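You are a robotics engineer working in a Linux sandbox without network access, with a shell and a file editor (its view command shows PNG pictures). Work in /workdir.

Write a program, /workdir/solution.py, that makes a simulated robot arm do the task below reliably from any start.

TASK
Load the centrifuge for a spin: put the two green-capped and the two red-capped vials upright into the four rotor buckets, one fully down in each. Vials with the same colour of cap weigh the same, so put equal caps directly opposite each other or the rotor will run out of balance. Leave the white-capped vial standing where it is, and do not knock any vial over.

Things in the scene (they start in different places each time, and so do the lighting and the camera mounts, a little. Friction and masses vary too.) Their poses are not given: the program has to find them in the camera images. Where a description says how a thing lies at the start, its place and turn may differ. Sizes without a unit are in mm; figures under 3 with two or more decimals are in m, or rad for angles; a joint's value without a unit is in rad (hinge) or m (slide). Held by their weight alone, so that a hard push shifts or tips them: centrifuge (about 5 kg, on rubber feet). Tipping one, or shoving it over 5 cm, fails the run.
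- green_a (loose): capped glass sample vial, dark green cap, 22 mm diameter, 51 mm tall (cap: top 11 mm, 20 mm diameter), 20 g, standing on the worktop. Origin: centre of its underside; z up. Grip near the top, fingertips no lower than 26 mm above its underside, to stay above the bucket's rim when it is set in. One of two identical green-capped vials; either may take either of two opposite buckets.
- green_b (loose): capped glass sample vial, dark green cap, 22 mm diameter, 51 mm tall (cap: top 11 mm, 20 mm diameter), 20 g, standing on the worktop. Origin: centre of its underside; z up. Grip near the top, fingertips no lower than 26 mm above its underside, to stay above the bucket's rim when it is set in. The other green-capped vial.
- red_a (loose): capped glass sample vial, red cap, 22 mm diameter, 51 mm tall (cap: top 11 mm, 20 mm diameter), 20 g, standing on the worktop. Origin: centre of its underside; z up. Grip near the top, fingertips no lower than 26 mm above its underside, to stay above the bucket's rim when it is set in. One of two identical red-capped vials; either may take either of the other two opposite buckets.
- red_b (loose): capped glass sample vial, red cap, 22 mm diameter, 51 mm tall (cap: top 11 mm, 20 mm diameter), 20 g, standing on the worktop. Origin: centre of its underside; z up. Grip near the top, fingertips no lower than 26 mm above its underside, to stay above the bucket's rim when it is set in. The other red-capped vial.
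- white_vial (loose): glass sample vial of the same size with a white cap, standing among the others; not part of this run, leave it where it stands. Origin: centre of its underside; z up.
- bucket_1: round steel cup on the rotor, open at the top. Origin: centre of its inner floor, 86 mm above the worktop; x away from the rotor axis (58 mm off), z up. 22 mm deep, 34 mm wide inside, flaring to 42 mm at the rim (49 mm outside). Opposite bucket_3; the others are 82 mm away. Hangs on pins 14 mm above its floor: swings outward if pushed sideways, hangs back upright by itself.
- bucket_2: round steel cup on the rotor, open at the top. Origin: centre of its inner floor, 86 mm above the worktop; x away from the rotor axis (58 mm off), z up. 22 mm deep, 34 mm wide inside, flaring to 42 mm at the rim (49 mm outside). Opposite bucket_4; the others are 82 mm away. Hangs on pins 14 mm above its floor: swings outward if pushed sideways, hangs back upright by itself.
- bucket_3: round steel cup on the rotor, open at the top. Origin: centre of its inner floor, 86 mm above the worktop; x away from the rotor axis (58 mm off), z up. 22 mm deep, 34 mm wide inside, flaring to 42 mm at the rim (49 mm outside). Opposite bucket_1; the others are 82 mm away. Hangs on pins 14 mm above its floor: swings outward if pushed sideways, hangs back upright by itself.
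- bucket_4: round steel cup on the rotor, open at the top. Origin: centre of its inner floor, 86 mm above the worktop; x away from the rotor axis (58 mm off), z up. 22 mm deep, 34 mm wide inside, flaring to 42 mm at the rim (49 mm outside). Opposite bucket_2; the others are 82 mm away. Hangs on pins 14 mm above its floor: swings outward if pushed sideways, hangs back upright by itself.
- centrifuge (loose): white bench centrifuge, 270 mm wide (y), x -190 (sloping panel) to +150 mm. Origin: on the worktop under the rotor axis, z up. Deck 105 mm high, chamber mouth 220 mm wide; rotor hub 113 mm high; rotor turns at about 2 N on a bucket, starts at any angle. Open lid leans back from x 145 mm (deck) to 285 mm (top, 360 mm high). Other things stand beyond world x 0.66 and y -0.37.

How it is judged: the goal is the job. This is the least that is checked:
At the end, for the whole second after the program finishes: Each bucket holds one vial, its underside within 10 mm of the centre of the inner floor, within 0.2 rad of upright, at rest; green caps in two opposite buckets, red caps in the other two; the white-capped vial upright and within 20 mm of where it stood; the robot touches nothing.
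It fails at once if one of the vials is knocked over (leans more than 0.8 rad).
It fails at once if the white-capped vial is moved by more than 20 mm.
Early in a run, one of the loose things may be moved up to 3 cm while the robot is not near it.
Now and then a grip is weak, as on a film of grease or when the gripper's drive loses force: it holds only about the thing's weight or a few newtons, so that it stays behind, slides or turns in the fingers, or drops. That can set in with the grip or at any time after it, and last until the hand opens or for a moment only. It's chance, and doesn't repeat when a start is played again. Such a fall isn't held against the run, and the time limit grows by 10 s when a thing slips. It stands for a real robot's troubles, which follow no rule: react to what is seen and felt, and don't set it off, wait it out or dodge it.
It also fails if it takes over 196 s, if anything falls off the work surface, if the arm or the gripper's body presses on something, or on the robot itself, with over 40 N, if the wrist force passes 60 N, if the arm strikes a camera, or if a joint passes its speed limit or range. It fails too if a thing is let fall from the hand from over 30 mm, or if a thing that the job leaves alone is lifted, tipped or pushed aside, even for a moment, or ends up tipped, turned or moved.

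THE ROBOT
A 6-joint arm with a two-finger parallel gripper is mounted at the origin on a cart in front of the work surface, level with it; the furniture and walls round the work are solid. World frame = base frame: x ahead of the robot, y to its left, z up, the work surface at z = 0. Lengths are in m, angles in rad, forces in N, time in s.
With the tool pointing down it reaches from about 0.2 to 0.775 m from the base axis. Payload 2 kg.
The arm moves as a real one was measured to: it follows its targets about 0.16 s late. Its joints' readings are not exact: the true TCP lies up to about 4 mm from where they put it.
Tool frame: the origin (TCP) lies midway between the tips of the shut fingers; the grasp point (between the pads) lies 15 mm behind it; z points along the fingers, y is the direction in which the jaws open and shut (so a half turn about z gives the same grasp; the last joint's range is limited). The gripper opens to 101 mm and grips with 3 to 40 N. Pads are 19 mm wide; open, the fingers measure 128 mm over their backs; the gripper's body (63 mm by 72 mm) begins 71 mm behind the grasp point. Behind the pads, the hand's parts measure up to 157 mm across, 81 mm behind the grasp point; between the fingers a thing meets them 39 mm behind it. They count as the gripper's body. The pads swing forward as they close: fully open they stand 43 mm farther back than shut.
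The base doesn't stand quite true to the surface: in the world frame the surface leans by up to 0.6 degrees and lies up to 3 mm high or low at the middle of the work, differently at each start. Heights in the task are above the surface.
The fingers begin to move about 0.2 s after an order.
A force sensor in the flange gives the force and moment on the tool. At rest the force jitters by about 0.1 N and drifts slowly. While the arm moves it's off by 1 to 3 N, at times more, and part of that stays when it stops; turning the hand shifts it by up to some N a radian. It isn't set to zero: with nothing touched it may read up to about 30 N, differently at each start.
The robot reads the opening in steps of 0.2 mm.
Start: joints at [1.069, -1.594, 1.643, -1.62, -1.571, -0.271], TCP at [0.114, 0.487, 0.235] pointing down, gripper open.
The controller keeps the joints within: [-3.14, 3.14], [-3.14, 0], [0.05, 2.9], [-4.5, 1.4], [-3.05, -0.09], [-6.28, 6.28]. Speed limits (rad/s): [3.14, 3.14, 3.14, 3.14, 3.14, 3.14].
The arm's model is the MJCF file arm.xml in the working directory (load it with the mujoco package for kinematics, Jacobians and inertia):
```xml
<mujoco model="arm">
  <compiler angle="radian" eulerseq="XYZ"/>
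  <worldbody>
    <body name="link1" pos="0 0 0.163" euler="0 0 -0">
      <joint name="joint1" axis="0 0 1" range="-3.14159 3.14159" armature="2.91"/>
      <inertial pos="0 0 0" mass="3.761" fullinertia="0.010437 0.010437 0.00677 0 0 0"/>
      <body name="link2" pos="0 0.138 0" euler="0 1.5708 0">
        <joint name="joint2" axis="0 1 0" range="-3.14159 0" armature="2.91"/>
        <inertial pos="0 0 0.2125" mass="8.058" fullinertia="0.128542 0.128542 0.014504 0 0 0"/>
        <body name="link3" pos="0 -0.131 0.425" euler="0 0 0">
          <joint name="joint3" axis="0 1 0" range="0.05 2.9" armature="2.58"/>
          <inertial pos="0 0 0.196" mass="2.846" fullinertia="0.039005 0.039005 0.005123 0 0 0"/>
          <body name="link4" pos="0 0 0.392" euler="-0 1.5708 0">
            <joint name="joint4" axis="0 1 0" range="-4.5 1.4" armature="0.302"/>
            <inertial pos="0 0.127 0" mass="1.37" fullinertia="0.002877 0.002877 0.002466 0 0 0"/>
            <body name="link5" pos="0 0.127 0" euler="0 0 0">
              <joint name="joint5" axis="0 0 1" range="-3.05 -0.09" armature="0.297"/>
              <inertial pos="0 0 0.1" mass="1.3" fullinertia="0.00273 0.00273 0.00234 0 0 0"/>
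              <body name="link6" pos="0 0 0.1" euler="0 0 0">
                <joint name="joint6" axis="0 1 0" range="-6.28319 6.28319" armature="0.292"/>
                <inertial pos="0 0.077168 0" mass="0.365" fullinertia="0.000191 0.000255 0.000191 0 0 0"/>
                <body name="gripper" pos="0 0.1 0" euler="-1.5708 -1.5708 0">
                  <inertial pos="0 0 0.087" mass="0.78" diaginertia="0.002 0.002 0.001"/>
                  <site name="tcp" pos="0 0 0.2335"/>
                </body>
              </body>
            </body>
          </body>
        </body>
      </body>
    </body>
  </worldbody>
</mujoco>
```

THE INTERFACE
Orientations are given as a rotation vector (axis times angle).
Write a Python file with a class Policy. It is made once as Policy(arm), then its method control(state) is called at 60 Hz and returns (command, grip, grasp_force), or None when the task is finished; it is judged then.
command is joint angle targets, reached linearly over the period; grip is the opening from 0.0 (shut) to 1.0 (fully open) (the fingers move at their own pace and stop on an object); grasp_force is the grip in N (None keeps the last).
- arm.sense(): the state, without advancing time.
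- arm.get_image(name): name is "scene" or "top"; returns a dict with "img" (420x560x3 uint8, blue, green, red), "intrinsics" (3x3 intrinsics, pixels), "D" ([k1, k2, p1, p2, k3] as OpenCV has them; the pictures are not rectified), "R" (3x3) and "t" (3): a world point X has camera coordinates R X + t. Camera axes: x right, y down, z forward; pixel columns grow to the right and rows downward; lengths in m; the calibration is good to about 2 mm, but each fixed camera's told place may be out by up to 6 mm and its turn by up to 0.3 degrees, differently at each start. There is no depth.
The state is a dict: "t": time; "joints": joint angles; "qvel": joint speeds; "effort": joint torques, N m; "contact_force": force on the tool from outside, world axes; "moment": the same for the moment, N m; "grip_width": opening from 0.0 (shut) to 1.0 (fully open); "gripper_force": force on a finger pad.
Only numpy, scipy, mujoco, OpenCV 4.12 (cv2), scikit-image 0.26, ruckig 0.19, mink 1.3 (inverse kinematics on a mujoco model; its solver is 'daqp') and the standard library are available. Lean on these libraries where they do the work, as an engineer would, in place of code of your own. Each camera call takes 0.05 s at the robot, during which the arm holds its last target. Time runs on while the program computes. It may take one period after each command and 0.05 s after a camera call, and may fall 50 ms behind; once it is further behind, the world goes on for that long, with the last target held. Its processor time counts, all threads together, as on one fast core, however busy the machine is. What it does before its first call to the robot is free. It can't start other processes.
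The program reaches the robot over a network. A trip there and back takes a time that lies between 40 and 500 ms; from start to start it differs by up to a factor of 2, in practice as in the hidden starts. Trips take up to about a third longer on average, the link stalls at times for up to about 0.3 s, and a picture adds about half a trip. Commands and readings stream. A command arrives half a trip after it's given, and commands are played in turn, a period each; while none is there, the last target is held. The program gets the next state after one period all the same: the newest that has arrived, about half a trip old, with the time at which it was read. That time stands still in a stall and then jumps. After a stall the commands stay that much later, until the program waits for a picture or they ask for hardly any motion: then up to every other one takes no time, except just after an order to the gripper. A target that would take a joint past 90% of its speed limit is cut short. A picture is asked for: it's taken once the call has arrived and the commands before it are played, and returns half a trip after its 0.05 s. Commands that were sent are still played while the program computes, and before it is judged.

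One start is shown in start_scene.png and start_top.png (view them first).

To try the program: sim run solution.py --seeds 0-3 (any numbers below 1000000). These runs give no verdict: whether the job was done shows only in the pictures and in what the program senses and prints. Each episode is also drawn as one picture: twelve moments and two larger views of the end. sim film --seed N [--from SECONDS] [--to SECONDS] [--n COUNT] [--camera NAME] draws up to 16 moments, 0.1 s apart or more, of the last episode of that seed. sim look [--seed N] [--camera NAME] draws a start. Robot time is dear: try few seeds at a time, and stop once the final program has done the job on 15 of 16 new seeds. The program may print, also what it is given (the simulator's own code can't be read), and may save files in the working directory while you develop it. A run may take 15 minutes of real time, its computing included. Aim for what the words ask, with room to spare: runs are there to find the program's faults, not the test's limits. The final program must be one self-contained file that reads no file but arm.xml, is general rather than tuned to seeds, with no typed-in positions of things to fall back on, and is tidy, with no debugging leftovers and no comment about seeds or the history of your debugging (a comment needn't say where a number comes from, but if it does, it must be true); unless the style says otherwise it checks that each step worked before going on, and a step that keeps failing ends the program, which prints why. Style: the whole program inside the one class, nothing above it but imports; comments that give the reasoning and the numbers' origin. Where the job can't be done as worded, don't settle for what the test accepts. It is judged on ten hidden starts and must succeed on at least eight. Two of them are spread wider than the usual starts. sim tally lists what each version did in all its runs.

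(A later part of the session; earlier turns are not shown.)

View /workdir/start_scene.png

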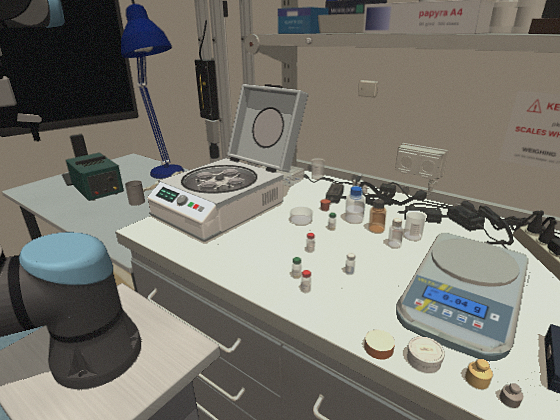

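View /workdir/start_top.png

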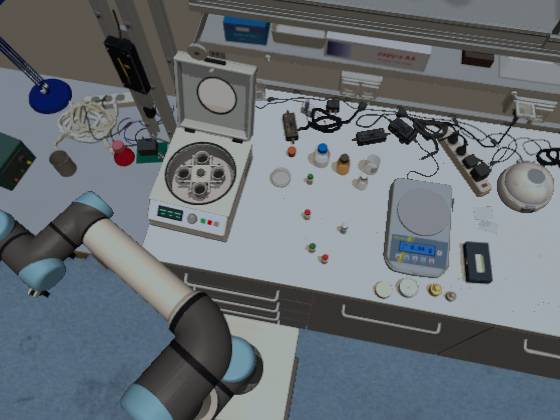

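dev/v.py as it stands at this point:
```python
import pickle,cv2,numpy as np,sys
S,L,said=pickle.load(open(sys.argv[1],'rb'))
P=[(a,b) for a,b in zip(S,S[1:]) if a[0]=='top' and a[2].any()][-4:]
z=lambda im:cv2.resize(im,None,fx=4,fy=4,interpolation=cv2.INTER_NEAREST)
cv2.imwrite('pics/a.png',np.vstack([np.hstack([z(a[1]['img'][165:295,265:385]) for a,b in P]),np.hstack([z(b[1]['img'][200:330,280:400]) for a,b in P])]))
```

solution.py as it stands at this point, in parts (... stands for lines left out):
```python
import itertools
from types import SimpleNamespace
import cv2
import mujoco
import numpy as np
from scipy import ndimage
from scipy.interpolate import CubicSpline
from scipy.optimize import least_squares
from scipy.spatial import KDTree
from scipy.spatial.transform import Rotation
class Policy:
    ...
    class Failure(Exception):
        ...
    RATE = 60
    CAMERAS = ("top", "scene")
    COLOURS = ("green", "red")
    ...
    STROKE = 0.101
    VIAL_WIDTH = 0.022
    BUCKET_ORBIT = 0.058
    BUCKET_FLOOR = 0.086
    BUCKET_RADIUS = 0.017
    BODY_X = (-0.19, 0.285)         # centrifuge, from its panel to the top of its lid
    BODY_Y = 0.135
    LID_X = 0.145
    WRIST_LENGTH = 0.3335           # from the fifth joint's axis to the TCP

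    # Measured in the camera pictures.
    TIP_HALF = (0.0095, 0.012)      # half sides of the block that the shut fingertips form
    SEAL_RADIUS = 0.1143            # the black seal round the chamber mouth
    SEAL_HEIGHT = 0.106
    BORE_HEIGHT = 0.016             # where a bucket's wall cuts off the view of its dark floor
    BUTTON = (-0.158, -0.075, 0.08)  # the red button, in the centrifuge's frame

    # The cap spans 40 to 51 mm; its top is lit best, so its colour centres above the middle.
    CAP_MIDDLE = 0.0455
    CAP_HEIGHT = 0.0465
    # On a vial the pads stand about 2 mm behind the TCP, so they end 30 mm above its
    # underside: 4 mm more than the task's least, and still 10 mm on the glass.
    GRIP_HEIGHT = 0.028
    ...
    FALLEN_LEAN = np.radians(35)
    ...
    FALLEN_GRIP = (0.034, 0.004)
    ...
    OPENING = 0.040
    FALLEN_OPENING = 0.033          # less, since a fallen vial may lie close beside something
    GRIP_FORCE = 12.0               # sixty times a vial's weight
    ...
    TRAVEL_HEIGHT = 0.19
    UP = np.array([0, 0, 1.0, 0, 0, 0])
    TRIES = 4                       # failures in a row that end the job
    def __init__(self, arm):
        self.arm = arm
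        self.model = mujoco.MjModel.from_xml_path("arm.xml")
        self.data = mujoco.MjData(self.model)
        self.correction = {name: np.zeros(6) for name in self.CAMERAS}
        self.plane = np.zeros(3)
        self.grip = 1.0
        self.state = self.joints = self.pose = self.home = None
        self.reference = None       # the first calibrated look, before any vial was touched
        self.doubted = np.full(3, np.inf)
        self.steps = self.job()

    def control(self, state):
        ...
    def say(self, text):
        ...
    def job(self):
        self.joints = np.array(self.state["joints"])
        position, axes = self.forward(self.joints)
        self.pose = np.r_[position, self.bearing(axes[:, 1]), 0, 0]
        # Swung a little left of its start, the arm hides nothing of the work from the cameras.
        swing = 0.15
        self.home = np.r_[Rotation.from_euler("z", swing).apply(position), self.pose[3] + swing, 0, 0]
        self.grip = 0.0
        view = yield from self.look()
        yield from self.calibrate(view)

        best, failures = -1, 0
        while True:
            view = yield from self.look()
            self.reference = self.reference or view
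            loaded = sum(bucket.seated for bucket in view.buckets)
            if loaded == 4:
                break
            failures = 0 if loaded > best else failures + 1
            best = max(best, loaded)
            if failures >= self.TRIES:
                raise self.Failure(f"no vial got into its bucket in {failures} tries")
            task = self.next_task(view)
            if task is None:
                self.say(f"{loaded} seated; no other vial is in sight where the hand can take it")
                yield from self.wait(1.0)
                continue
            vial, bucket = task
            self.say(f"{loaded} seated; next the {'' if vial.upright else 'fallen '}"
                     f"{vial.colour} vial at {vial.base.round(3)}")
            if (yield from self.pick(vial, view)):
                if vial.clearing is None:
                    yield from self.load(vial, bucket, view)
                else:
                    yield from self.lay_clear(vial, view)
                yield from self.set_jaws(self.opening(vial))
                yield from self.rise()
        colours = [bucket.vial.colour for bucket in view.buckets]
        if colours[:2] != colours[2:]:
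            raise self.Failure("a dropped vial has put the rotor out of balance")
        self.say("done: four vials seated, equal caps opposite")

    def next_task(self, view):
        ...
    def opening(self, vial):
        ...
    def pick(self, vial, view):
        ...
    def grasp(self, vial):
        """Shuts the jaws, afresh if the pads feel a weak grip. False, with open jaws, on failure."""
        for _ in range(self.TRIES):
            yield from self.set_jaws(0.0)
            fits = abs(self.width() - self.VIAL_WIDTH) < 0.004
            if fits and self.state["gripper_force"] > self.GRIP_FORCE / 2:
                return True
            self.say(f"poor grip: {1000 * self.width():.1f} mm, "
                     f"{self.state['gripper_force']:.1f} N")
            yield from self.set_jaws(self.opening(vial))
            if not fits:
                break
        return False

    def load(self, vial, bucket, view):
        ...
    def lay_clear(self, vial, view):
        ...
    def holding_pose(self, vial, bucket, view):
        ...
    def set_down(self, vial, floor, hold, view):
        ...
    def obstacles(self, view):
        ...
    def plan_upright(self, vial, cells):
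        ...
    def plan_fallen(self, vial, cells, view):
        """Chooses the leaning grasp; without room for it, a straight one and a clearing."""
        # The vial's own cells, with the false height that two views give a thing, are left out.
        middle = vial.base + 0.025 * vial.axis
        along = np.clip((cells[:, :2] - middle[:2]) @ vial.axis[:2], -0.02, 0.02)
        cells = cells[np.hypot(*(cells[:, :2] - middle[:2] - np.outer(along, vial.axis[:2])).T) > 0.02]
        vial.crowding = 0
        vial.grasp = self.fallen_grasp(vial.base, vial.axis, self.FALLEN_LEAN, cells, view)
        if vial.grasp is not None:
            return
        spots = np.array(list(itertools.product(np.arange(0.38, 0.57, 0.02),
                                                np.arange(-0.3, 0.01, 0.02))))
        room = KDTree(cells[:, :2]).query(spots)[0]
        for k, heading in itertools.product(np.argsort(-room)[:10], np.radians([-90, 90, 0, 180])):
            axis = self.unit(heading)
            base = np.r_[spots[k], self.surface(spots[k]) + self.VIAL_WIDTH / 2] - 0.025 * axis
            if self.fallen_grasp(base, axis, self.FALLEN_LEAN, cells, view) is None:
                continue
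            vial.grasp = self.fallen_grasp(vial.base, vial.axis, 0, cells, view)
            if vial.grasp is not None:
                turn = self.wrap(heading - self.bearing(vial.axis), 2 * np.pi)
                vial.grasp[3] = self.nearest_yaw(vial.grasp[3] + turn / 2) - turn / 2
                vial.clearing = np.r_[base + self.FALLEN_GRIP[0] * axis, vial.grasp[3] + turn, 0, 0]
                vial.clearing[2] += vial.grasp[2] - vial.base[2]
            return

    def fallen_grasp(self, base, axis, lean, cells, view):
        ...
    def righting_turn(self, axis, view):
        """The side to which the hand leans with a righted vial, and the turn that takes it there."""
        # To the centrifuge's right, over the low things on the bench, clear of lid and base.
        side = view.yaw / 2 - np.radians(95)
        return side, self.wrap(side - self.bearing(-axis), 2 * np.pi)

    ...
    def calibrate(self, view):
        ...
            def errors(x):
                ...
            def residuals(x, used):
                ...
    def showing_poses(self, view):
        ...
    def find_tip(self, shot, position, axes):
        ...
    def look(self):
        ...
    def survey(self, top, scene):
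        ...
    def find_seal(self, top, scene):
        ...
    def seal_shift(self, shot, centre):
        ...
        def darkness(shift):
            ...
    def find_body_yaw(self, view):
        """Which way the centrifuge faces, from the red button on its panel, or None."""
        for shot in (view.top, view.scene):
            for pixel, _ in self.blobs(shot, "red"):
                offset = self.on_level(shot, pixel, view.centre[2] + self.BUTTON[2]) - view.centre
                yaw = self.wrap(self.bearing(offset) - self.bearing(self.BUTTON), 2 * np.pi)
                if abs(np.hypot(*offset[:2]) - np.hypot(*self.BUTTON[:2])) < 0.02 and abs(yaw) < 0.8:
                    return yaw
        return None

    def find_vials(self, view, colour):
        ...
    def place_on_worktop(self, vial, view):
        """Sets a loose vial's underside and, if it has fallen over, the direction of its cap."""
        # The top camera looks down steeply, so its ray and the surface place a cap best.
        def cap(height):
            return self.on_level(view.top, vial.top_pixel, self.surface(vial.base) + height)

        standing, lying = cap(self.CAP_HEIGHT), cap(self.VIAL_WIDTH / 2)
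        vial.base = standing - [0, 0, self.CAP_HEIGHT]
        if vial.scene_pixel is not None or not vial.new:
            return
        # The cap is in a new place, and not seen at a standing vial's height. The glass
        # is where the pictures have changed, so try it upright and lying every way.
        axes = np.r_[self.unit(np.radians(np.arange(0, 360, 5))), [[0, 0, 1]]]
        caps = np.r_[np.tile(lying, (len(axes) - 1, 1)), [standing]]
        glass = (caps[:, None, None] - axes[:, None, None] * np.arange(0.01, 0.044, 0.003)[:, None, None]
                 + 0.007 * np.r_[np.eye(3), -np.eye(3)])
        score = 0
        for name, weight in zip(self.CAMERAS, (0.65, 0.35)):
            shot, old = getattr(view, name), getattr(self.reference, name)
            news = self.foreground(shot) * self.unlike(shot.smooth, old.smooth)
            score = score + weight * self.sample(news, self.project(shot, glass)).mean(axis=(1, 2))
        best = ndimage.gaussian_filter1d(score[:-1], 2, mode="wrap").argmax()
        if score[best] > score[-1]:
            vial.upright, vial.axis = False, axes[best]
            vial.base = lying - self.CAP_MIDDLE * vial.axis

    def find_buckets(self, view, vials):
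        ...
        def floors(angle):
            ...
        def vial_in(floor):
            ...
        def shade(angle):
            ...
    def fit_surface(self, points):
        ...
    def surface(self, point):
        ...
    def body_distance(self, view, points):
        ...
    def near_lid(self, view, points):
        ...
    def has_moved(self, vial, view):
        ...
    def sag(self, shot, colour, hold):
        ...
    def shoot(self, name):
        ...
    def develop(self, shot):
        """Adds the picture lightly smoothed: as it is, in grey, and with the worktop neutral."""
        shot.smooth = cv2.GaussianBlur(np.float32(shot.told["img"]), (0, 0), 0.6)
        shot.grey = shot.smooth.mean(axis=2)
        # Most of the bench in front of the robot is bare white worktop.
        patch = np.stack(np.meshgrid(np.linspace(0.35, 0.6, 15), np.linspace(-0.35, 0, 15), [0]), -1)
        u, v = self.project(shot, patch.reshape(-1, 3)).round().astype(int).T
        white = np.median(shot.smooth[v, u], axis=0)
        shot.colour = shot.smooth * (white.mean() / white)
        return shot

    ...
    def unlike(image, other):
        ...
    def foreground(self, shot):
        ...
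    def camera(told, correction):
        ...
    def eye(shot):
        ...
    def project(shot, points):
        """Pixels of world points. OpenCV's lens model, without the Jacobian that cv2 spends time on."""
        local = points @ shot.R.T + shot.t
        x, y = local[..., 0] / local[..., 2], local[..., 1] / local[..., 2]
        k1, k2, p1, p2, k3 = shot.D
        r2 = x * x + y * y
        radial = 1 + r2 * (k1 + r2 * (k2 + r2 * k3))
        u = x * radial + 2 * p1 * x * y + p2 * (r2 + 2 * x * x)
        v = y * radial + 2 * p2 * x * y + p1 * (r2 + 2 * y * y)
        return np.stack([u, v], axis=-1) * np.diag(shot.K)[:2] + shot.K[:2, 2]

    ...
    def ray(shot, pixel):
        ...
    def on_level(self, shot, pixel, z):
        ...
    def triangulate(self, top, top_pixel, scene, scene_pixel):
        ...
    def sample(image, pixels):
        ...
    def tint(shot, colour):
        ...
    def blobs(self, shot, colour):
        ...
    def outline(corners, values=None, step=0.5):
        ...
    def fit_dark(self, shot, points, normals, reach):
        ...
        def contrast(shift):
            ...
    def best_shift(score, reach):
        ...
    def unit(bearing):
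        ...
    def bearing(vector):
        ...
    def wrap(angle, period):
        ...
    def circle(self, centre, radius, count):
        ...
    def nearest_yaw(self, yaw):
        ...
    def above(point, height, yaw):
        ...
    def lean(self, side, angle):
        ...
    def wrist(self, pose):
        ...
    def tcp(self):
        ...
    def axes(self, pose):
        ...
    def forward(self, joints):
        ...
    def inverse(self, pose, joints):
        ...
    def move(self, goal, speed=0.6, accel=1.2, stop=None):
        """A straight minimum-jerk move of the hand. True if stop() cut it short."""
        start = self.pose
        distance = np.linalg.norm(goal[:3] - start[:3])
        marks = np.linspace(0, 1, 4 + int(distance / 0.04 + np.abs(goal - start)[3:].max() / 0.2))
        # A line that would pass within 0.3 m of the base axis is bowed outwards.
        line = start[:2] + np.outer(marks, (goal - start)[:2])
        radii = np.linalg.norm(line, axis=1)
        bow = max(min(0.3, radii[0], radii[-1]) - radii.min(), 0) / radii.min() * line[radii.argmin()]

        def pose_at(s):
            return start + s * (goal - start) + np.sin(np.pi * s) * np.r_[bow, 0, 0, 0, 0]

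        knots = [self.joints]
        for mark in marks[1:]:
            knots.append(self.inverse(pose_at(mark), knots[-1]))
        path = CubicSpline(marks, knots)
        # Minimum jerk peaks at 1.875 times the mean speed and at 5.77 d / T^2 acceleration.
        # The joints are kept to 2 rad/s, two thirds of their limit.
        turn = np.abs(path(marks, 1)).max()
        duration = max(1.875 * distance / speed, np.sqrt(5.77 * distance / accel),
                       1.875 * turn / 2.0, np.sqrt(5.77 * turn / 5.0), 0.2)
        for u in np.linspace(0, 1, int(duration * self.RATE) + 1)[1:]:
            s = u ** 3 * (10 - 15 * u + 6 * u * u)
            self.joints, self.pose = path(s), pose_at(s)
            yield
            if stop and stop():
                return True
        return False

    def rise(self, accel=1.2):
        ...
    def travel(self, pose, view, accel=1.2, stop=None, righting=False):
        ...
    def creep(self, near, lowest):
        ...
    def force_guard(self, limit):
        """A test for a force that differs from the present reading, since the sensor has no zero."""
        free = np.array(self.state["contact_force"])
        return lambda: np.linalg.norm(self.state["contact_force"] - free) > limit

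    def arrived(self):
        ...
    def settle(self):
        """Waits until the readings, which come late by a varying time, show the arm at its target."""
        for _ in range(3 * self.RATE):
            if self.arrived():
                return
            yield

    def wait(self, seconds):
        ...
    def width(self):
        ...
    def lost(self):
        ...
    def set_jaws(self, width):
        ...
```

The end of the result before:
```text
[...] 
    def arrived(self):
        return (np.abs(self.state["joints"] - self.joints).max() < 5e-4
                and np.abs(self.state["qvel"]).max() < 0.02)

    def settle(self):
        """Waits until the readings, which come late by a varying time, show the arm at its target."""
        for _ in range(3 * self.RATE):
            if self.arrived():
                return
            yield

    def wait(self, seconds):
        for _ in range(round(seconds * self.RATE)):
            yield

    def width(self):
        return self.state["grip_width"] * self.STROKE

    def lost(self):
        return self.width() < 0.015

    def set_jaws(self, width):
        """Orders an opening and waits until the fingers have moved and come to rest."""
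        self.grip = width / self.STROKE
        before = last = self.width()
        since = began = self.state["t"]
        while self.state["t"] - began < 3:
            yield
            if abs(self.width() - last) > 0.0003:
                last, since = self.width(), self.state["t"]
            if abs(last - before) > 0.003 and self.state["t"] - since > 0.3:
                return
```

```bash
cd /workdir; python - <<'E'
import sys,pickle,glob,numpy as np
sys.path.insert(0,'.')
from solution import Policy
for f in glob.glob('data/r*pkl'):
  S,L,said=pickle.load(open(f,'rb')); p=Policy(None); P=[(a,b) for a,b in zip(S,S[1:]) if a[0]=='top' and a[2].any()]
  if not P: continue
  v=p.survey(*[p.develop(p.camera(s[1],s[2])) for s in P[0]])
  X=v.centre+[0,0,.08]-.158*p.unit(v.yaw)-.075*p.unit(v.yaw+np.pi/2)
  u=[min((b for b,_ in p.blobs(s,'red')),key=lambda b:np.linalg.norm(b-p.project(s,X))) for s in(v.top,v.scene)]
  Y=p.triangulate(v.top,u[0],v.scene,u[1])[0]-v.centre
  sh=[np.linalg.norm(p.seal_shift(p.develop(p.camera(s[1],s[2])),v.centre+[0,0,.106])).round(1).item() for s in S if s[0]=='scene' and .15<s[3]['grip_width']<.3]
  print(np.hypot(*Y[:2]).round(3),Y[2].round(3),round(v.yaw,2),sh)
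E
python - <<'E'
s=open('/workdir/solution.py').read()
def rep(a,b):
    global s
    assert s.count(a)==1,a
    s=s.replace(a,b)
rep('''        self.home = np.r_[Rotation.from_euler("z", swing).apply(position), self.pose[3] + swing, 0, 0]
''','''        aside = Rotation.from_euler("z", swing).apply(position)
        self.home = np.r_[aside, self.pose[3] + swing, 0, 0]
''')
rep("afresh if the pads feel a weak grip. False, with open jaws, on failure.","afresh if the pads feel a weak grip. On failure they are open.")
rep('''        along = np.clip((cells[:, :2] - middle[:2]) @ vial.axis[:2], -0.02, 0.02)
        cells = cells[np.hypot(*(cells[:, :2] - middle[:2] - np.outer(along, vial.axis[:2])).T) > 0.02]
''','''        offset = cells[:, :2] - middle[:2]
        along = np.clip(offset @ vial.axis[:2], -0.02, 0.02)
        cells = cells[np.hypot(*(offset - np.outer(along, vial.axis[:2])).T) > 0.02]
''')
rep("The side to which the hand leans with a righted vial, and the turn that takes it there.","The side to which the hand leans with a righted vial, and the turn to get there.")
rep('''                if abs(np.hypot(*offset[:2]) - np.hypot(*self.BUTTON[:2])) < 0.02 and abs(yaw) < 0.8:
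''','''                miss = np.hypot(*offset[:2]) - np.hypot(*self.BUTTON[:2])
                if abs(miss) < 0.02 and abs(yaw) < 0.8:
''')
rep('''        glass = (caps[:, None, None] - axes[:, None, None] * np.arange(0.01, 0.044, 0.003)[:, None, None]
                 + 0.007 * np.r_[np.eye(3), -np.eye(3)])
''','''        spines = caps[:, None] - axes[:, None] * np.arange(0.01, 0.044, 0.003)[:, None]
        glass = spines[:, :, None] + 0.007 * np.r_[np.eye(3), -np.eye(3)]
''')
rep('''        patch = np.stack(np.meshgrid(np.linspace(0.35, 0.6, 15), np.linspace(-0.35, 0, 15), [0]), -1)
        u, v = self.project(shot, patch.reshape(-1, 3)).round().astype(int).T
''','''        patch = itertools.product(np.linspace(0.35, 0.6, 15), np.linspace(-0.35, 0, 15), [0])
        u, v = self.project(shot, np.array(list(patch))).round().astype(int).T
''')
rep("Pixels of world points. OpenCV's lens model, without the Jacobian that cv2 spends time on.","Pixels of world points; cv2.projectPoints would spend time on a Jacobian as well.")
rep('''        bow = max(min(0.3, radii[0], radii[-1]) - radii.min(), 0) / radii.min() * line[radii.argmin()]
''','''        bow = (max(min(0.3, radii[0], radii[-1]) / radii.min(), 1) - 1) * line[radii.argmin()]
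''')
rep("Waits until the readings, which come late by a varying time, show the arm at its target.","Waits until the readings, late by a varying time, show the arm at its target.")
rep("A test for a force that differs from the present reading, since the sensor has no zero.","A test for a change from the present force reading, since the sensor has no zero.")
rep("    SEAL_HEIGHT = 0.106\n","")
rep("    WRIST_LENGTH =","    SEAL_HEIGHT = 0.106             # the seal lies on the deck, which is 105 mm high\n    WRIST_LENGTH =")
rep("        self.doubted = np.full(3, np.inf)\n","        self.doubted = np.full(3, np.inf)   # where a vial last seemed to have moved from\n")
open('/workdir/solution.py','w').write(s)
E
awk 'length>100{print FNR": "$0}' solution.py; python dev/off2.py data/r47370_8267.pkl | tail -4
```

```text
0.175 0.09 0.02 [0.2, 0.2, 0.1]
0.176 0.088 -0.18 [0.1, 0.2, 0.2, 0.1]
0.175 0.09 0.02 [0.1, 0.1, 0.1, 0.1]
0.175 0.087 -0.02 [0.1, 0.0, 0.0, 0.0]
0.176 0.089 0.16 [0.4, 0.2, 0.3]
0.176 0.09 0.12 [0.1, 0.1, 0.0, 0.1]
0.175 0.089 -0.06 [0.1, 0.1, 0.0, 0.2]
0.175 0.09 0.03 [0.1, 0.2, 0.2, 0.2]
0.175 0.088 0.03 []
0.175 0.09 -0.17 [0.2, 0.2, 0.2, 0.1]
0.175 0.088 0.03 [0.1, 0.1, 0.1, 0.1]
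0.175 0.087 0.02 [0.3, 0.3, 0.3, 0.3]
  87 [('g', True, 0.06, 0.7, True)] 
  104 [('g', False, 1.02, 0.0, True)] 
  124 [('g', False, 1.37, 0.0, True)] 
  155 [] [[-0.5, 1.0, -0.2], [-0.4, 1.2, -0.7], [1.4, 2.2, 0.6], [1.0, 1.3, 0.1]]
```

```bash
cd /workdir; sed -i 's/BUTTON = (-0.158, -0.075, 0.08)  #/BUTTON = (-0.158, -0.075, 0.089)    #/' solution.py; time sim run solution.py --seeds 100-103
```

```text
seed 100: ran (120.82 s, 0.57 s of it while the program computed)
  peaks (forces smoothed over 0.04 s; joint_speed as a share of its limit): {'wrist_N': 13.7, 'joint_speed': 0.61}
  printed:
      17.0 s  top camera: 6 of 6 sightings fit to 0.06 px
      17.0 s  scene camera: 6 of 6 sightings fit to 0.11 px
      21.9 s  0 seated; next the green vial at [ 0.471 -0.304  0.003]
      42.5 s  vial seen 2.5 mm low in the hand; support felt at +3.0 mm
      46.8 s  1 seated; next the green vial at [ 0.516 -0.233  0.003]
      66.8 s  vial seen 1.5 mm low in the hand; support felt at +2.3 mm
      71.1 s  2 seated; next the red vial at [ 0.513 -0.093  0.002]
      90.2 s  vial seen 0.5 mm low in the hand; support felt at +1.9 mm
      94.3 s  3 seated; next the red vial at [ 0.474 -0.136  0.002]
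     113.7 s  vial seen 1.0 mm low in the hand; support felt at +2.3 mm
     118.1 s  done: four vials seated, equal caps opposite
seed 101: ran (125.53 s, 0.72 s of it while the program computed)
  peaks (forces smoothed over 0.04 s; joint_speed as a share of its limit): {'wrist_N': 20.35, 'joint_speed': 0.63}
  printed:
      17.1 s  top camera: 6 of 6 sightings fit to 0.05 px
      17.1 s  scene camera: 6 of 6 sightings fit to 0.07 px
      21.9 s  0 seated; next the green vial at [ 0.386 -0.168  0.   ]
      43.3 s  vial seen 2.5 mm low in the hand; support felt at +3.2 mm
      49.1 s  1 seated; next the red vial at [ 0.445 -0.22   0.001]
      69.8 s  vial seen 1.5 mm low in the hand; support felt at +0.7 mm
      73.8 s  2 seated; next the green vial at [ 0.452 -0.154  0.   ]
      93.7 s  vial seen 0.5 mm low in the hand; support felt at +0.8 mm
      97.6 s  3 seated; next the red vial at [ 0.526 -0.328  0.002]
     118.8 s  vial seen 1.0 mm low in the hand; support felt at +0.9 mm
     122.9 s  done: four vials seated, equal caps opposite
seed 102: ran (126.3 s, 0.69 s of it while the program computed)
  peaks (forces smoothed over 0.04 s; joint_speed as a share of its limit): {'wrist_N': 19.8, 'joint_speed': 0.61}
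  printed:
      18.2 s  top camera: 5 of 6 sightings fit to 0.12 px
      18.2 s  scene camera: 6 of 6 sightings fit to 0.15 px
      23.0 s  0 seated; next the red vial at [ 0.442 -0.251 -0.001]
      43.8 s  vial seen 0.0 mm low in the hand; support felt at +1.1 mm
      47.8 s  1 seated; next the red vial at [ 0.557 -0.054 -0.   ]
      67.7 s  vial seen 0.0 mm low in the hand; support felt at +0.0 mm
      72.0 s  2 seated; next the green vial at [ 0.479 -0.1   -0.001]
      91.8 s  vial seen 0.0 mm low in the hand; support felt at +1.3 mm
      96.0 s  3 seated; next the green vial at [ 0.502 -0.146 -0.001]
     119.5 s  vial seen 0.0 mm low in the hand; support not felt at -2.0 mm
     123.5 s  done: four vials seated, equal caps opposite
seed 103: ran (115.91 s, 0.97 s of it while the program computed)
  peaks (forces smoothed over 0.04 s; joint_speed as a share of its limit): {'wrist_N': 10.62, 'joint_speed': 0.63}
  printed:
      14.6 s  top camera: 6 of 6 sightings fit to 0.08 px
      14.6 s  scene camera: 6 of 6 sightings fit to 0.07 px
      19.2 s  0 seated; next the green vial at [ 0.331 -0.239 -0.002]
      38.1 s  vial seen 1.5 mm low in the hand; support felt at +1.4 mm
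      42.3 s  1 seated; next the red vial at [ 0.411 -0.199 -0.002]
      62.5 s  vial seen 0.5 mm low in the hand; support felt at +1.2 mm
      68.4 s  2 seated; next the red vial at [ 0.482 -0.203 -0.001]
      87.6 s  vial seen 0.5 mm low in the hand; support felt at -0.2 mm
      91.6 s  3 seated; next the green vial at [ 0.524 -0.113 -0.001]
     109.5 s  vial seen 0.0 mm low in the hand; support felt at +0.2 mm
     113.7 s  done: four vials seated, equal caps opposite
seed 100 drawn, picture: /workdir/pics/film_21_100.png
seed 101 drawn, picture: /workdir/pics/film_21_101.png
seed 102 drawn, picture: /workdir/pics/film_21_102.png
seed 103 drawn, picture: /workdir/pics/film_21_103.png
4 run

real	8m15.340s
user	0m0.066s
sys	0m0.022s
```

```bash
cd /workdir; cat > dev/ends.py <<'E'
import cv2,numpy as np,glob,sys
T=[]
for s in sys.argv[1:]:
    im=cv2.imread(sorted(glob.glob(f'pics/film_*_{s}.png'))[-1]); a=cv2.resize(im[675+125:675+335,140:440],(600,420),interpolation=cv2.INTER_CUBIC)
    b=cv2.resize(im[675+150:675+360,600+130:600+430],(600,420),interpolation=cv2.INTER_CUBIC); c=cv2.resize(im[75:180,65:215],(600,420),interpolation=cv2.INTER_CUBIC)
    cv2.putText(a,s,(5,25),0,1,(0,255,255),2); T.append(np.hstack([a,b,c]))
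cv2.imwrite('pics/a.png',np.vstack(T))
E
python dev/ends.py 100 101 102 103
```

View /workdir/pics/a.png

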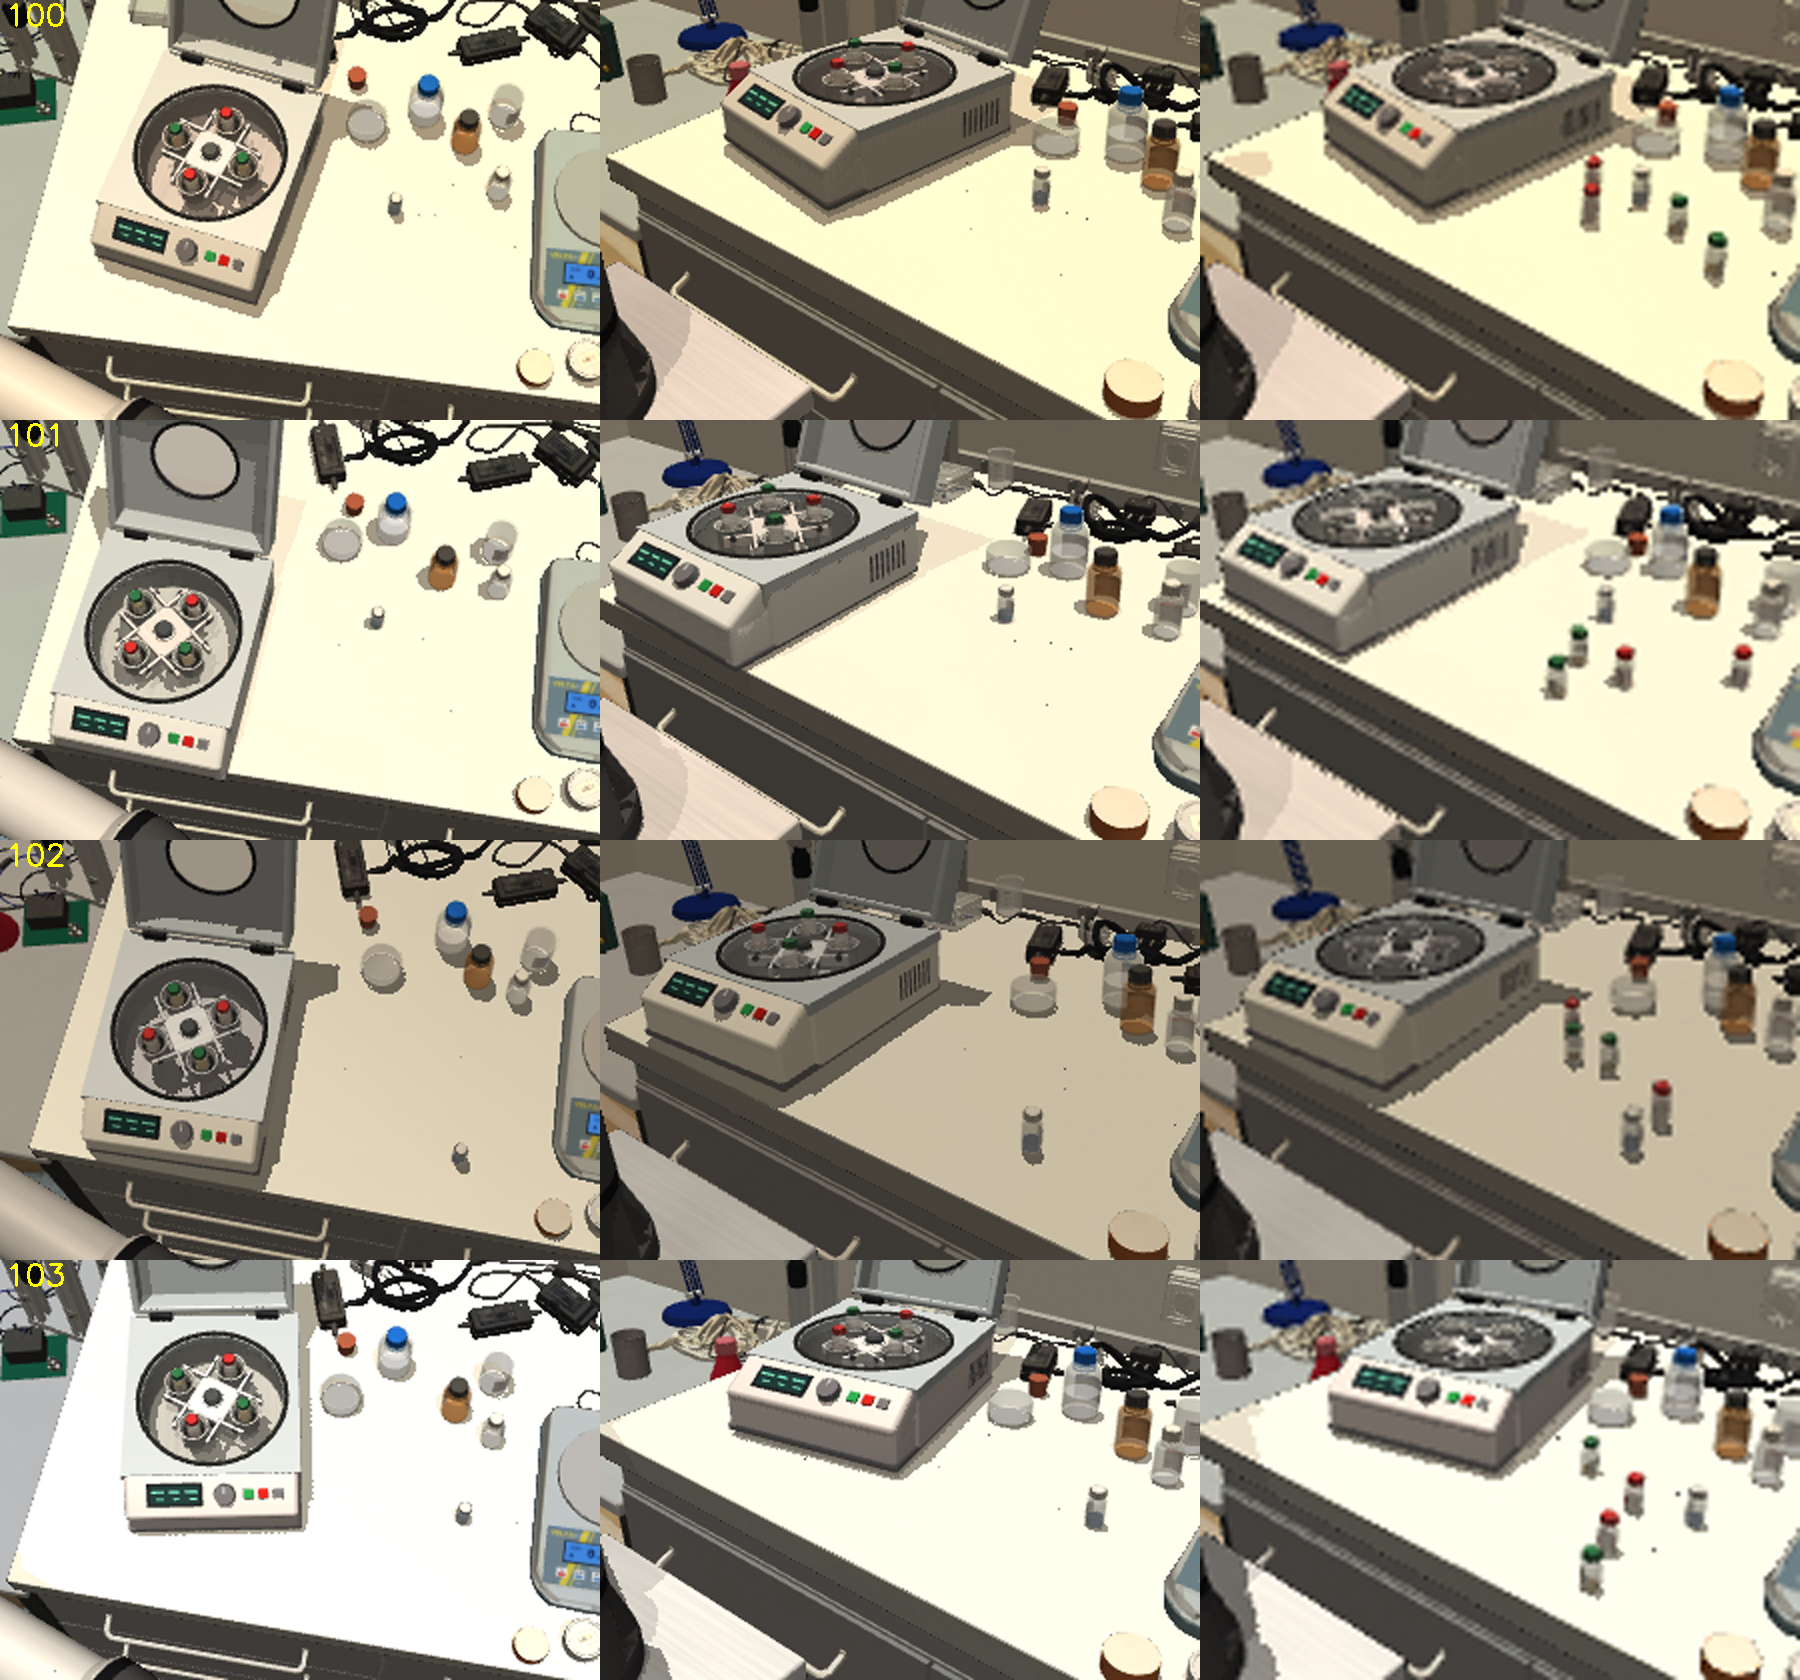

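```bash
cd /workdir; sim run solution.py --seeds 104-107 | grep -v -e 'camera: 6' -e drawn; python dev/ends.py 104 105 106 107; sim tally | tail -2
```

View /workdir/pics/a.png

```text
seed 104: ran (117.61 s, 0.77 s of it while the program computed)
  peaks (forces smoothed over 0.04 s; joint_speed as a share of its limit): {'wrist_N': 12.64, 'joint_speed': 0.62}
  printed:
      20.1 s  0 seated; next the green vial at [ 0.389 -0.226 -0.   ]
      39.8 s  vial seen 2.0 mm low in the hand; support felt at +1.6 mm
      43.7 s  1 seated; next the green vial at [ 0.394 -0.344 -0.001]
      64.6 s  vial seen 1.0 mm low in the hand; support felt at +0.3 mm
      68.6 s  2 seated; next the red vial at [ 0.333 -0.303 -0.001]
      88.7 s  vial seen 1.5 mm low in the hand; support felt at +0.9 mm
      92.4 s  3 seated; next the red vial at [ 0.538 -0.074  0.   ]
     111.1 s  vial seen 1.0 mm low in the hand; support felt at +0.9 mm
     115.2 s  done: four vials seated, equal caps opposite
seed 105: ran (115.87 s, 0.74 s of it while the program computed)
  peaks (forces smoothed over 0.04 s; joint_speed as a share of its limit): {'wrist_N': 14.76, 'joint_speed': 0.62}
  printed:
      18.9 s  0 seated; next the green vial at [ 0.385 -0.208  0.007]
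      38.4 s  vial seen 2.5 mm low in the hand; support felt at +4.3 mm
      44.0 s  1 seated; next the green vial at [ 0.462 -0.209  0.007]
      62.6 s  vial seen 3.0 mm low in the hand; support felt at +3.1 mm
      66.5 s  2 seated; next the red vial at [ 0.443 -0.043  0.006]
      84.2 s  vial seen 2.0 mm low in the hand; support felt at +3.0 mm
      88.3 s  3 seated; next the red vial at [ 0.681 -0.143  0.005]
     107.8 s  vial seen 0.0 mm low in the hand; support felt at +0.9 mm
     113.6 s  done: four vials seated, equal caps opposite
seed 106: ran (127.35 s, 0.65 s of it while the program computed)
  peaks (forces smoothed over 0.04 s; joint_speed as a share of its limit): {'wrist_N': 12.43, 'joint_speed': 0.63}
  printed:
      23.4 s  0 seated; next the red vial at [ 0.379 -0.251 -0.   ]
      45.0 s  vial seen 1.5 mm low in the hand; support felt at +2.6 mm
      50.8 s  1 seated; next the green vial at [ 0.576 -0.205  0.001]
      71.8 s  vial seen 0.0 mm low in the hand; support felt at -0.2 mm
      75.9 s  2 seated; next the green vial at [ 0.559 -0.142  0.001]
      95.9 s  vial seen 0.5 mm low in the hand; support felt at +1.2 mm
     100.4 s  3 seated; next the red vial at [ 0.482 -0.185  0.001]
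     120.4 s  vial seen 0.5 mm low in the hand; support felt at +0.4 mm
     124.7 s  done: four vials seated, equal caps opposite
seed 107: stopped at 5.70 s: the arm or the gripper's body pressed on something with over 40 N (arm wrist2 on rack_c1) (5.7 s, 0.1 s of it while the program computed)
  peaks (forces smoothed over 0.04 s; joint_speed as a share of its limit): {'wrist_N': 1.29, 'joint_speed': 0.39}
4 run
version 8, dev/drop.py: 4 runs, on seeds 6-9; peak wrist force 16 N, highest fall 12 mm, largest shift of a thing to be left alone 0 mm
version 9, solution.py as it stands: 8 runs, on seeds 100-107; peak wrist force 20 N, highest fall 0 mm, largest shift of a thing to be left alone 0 mm
```

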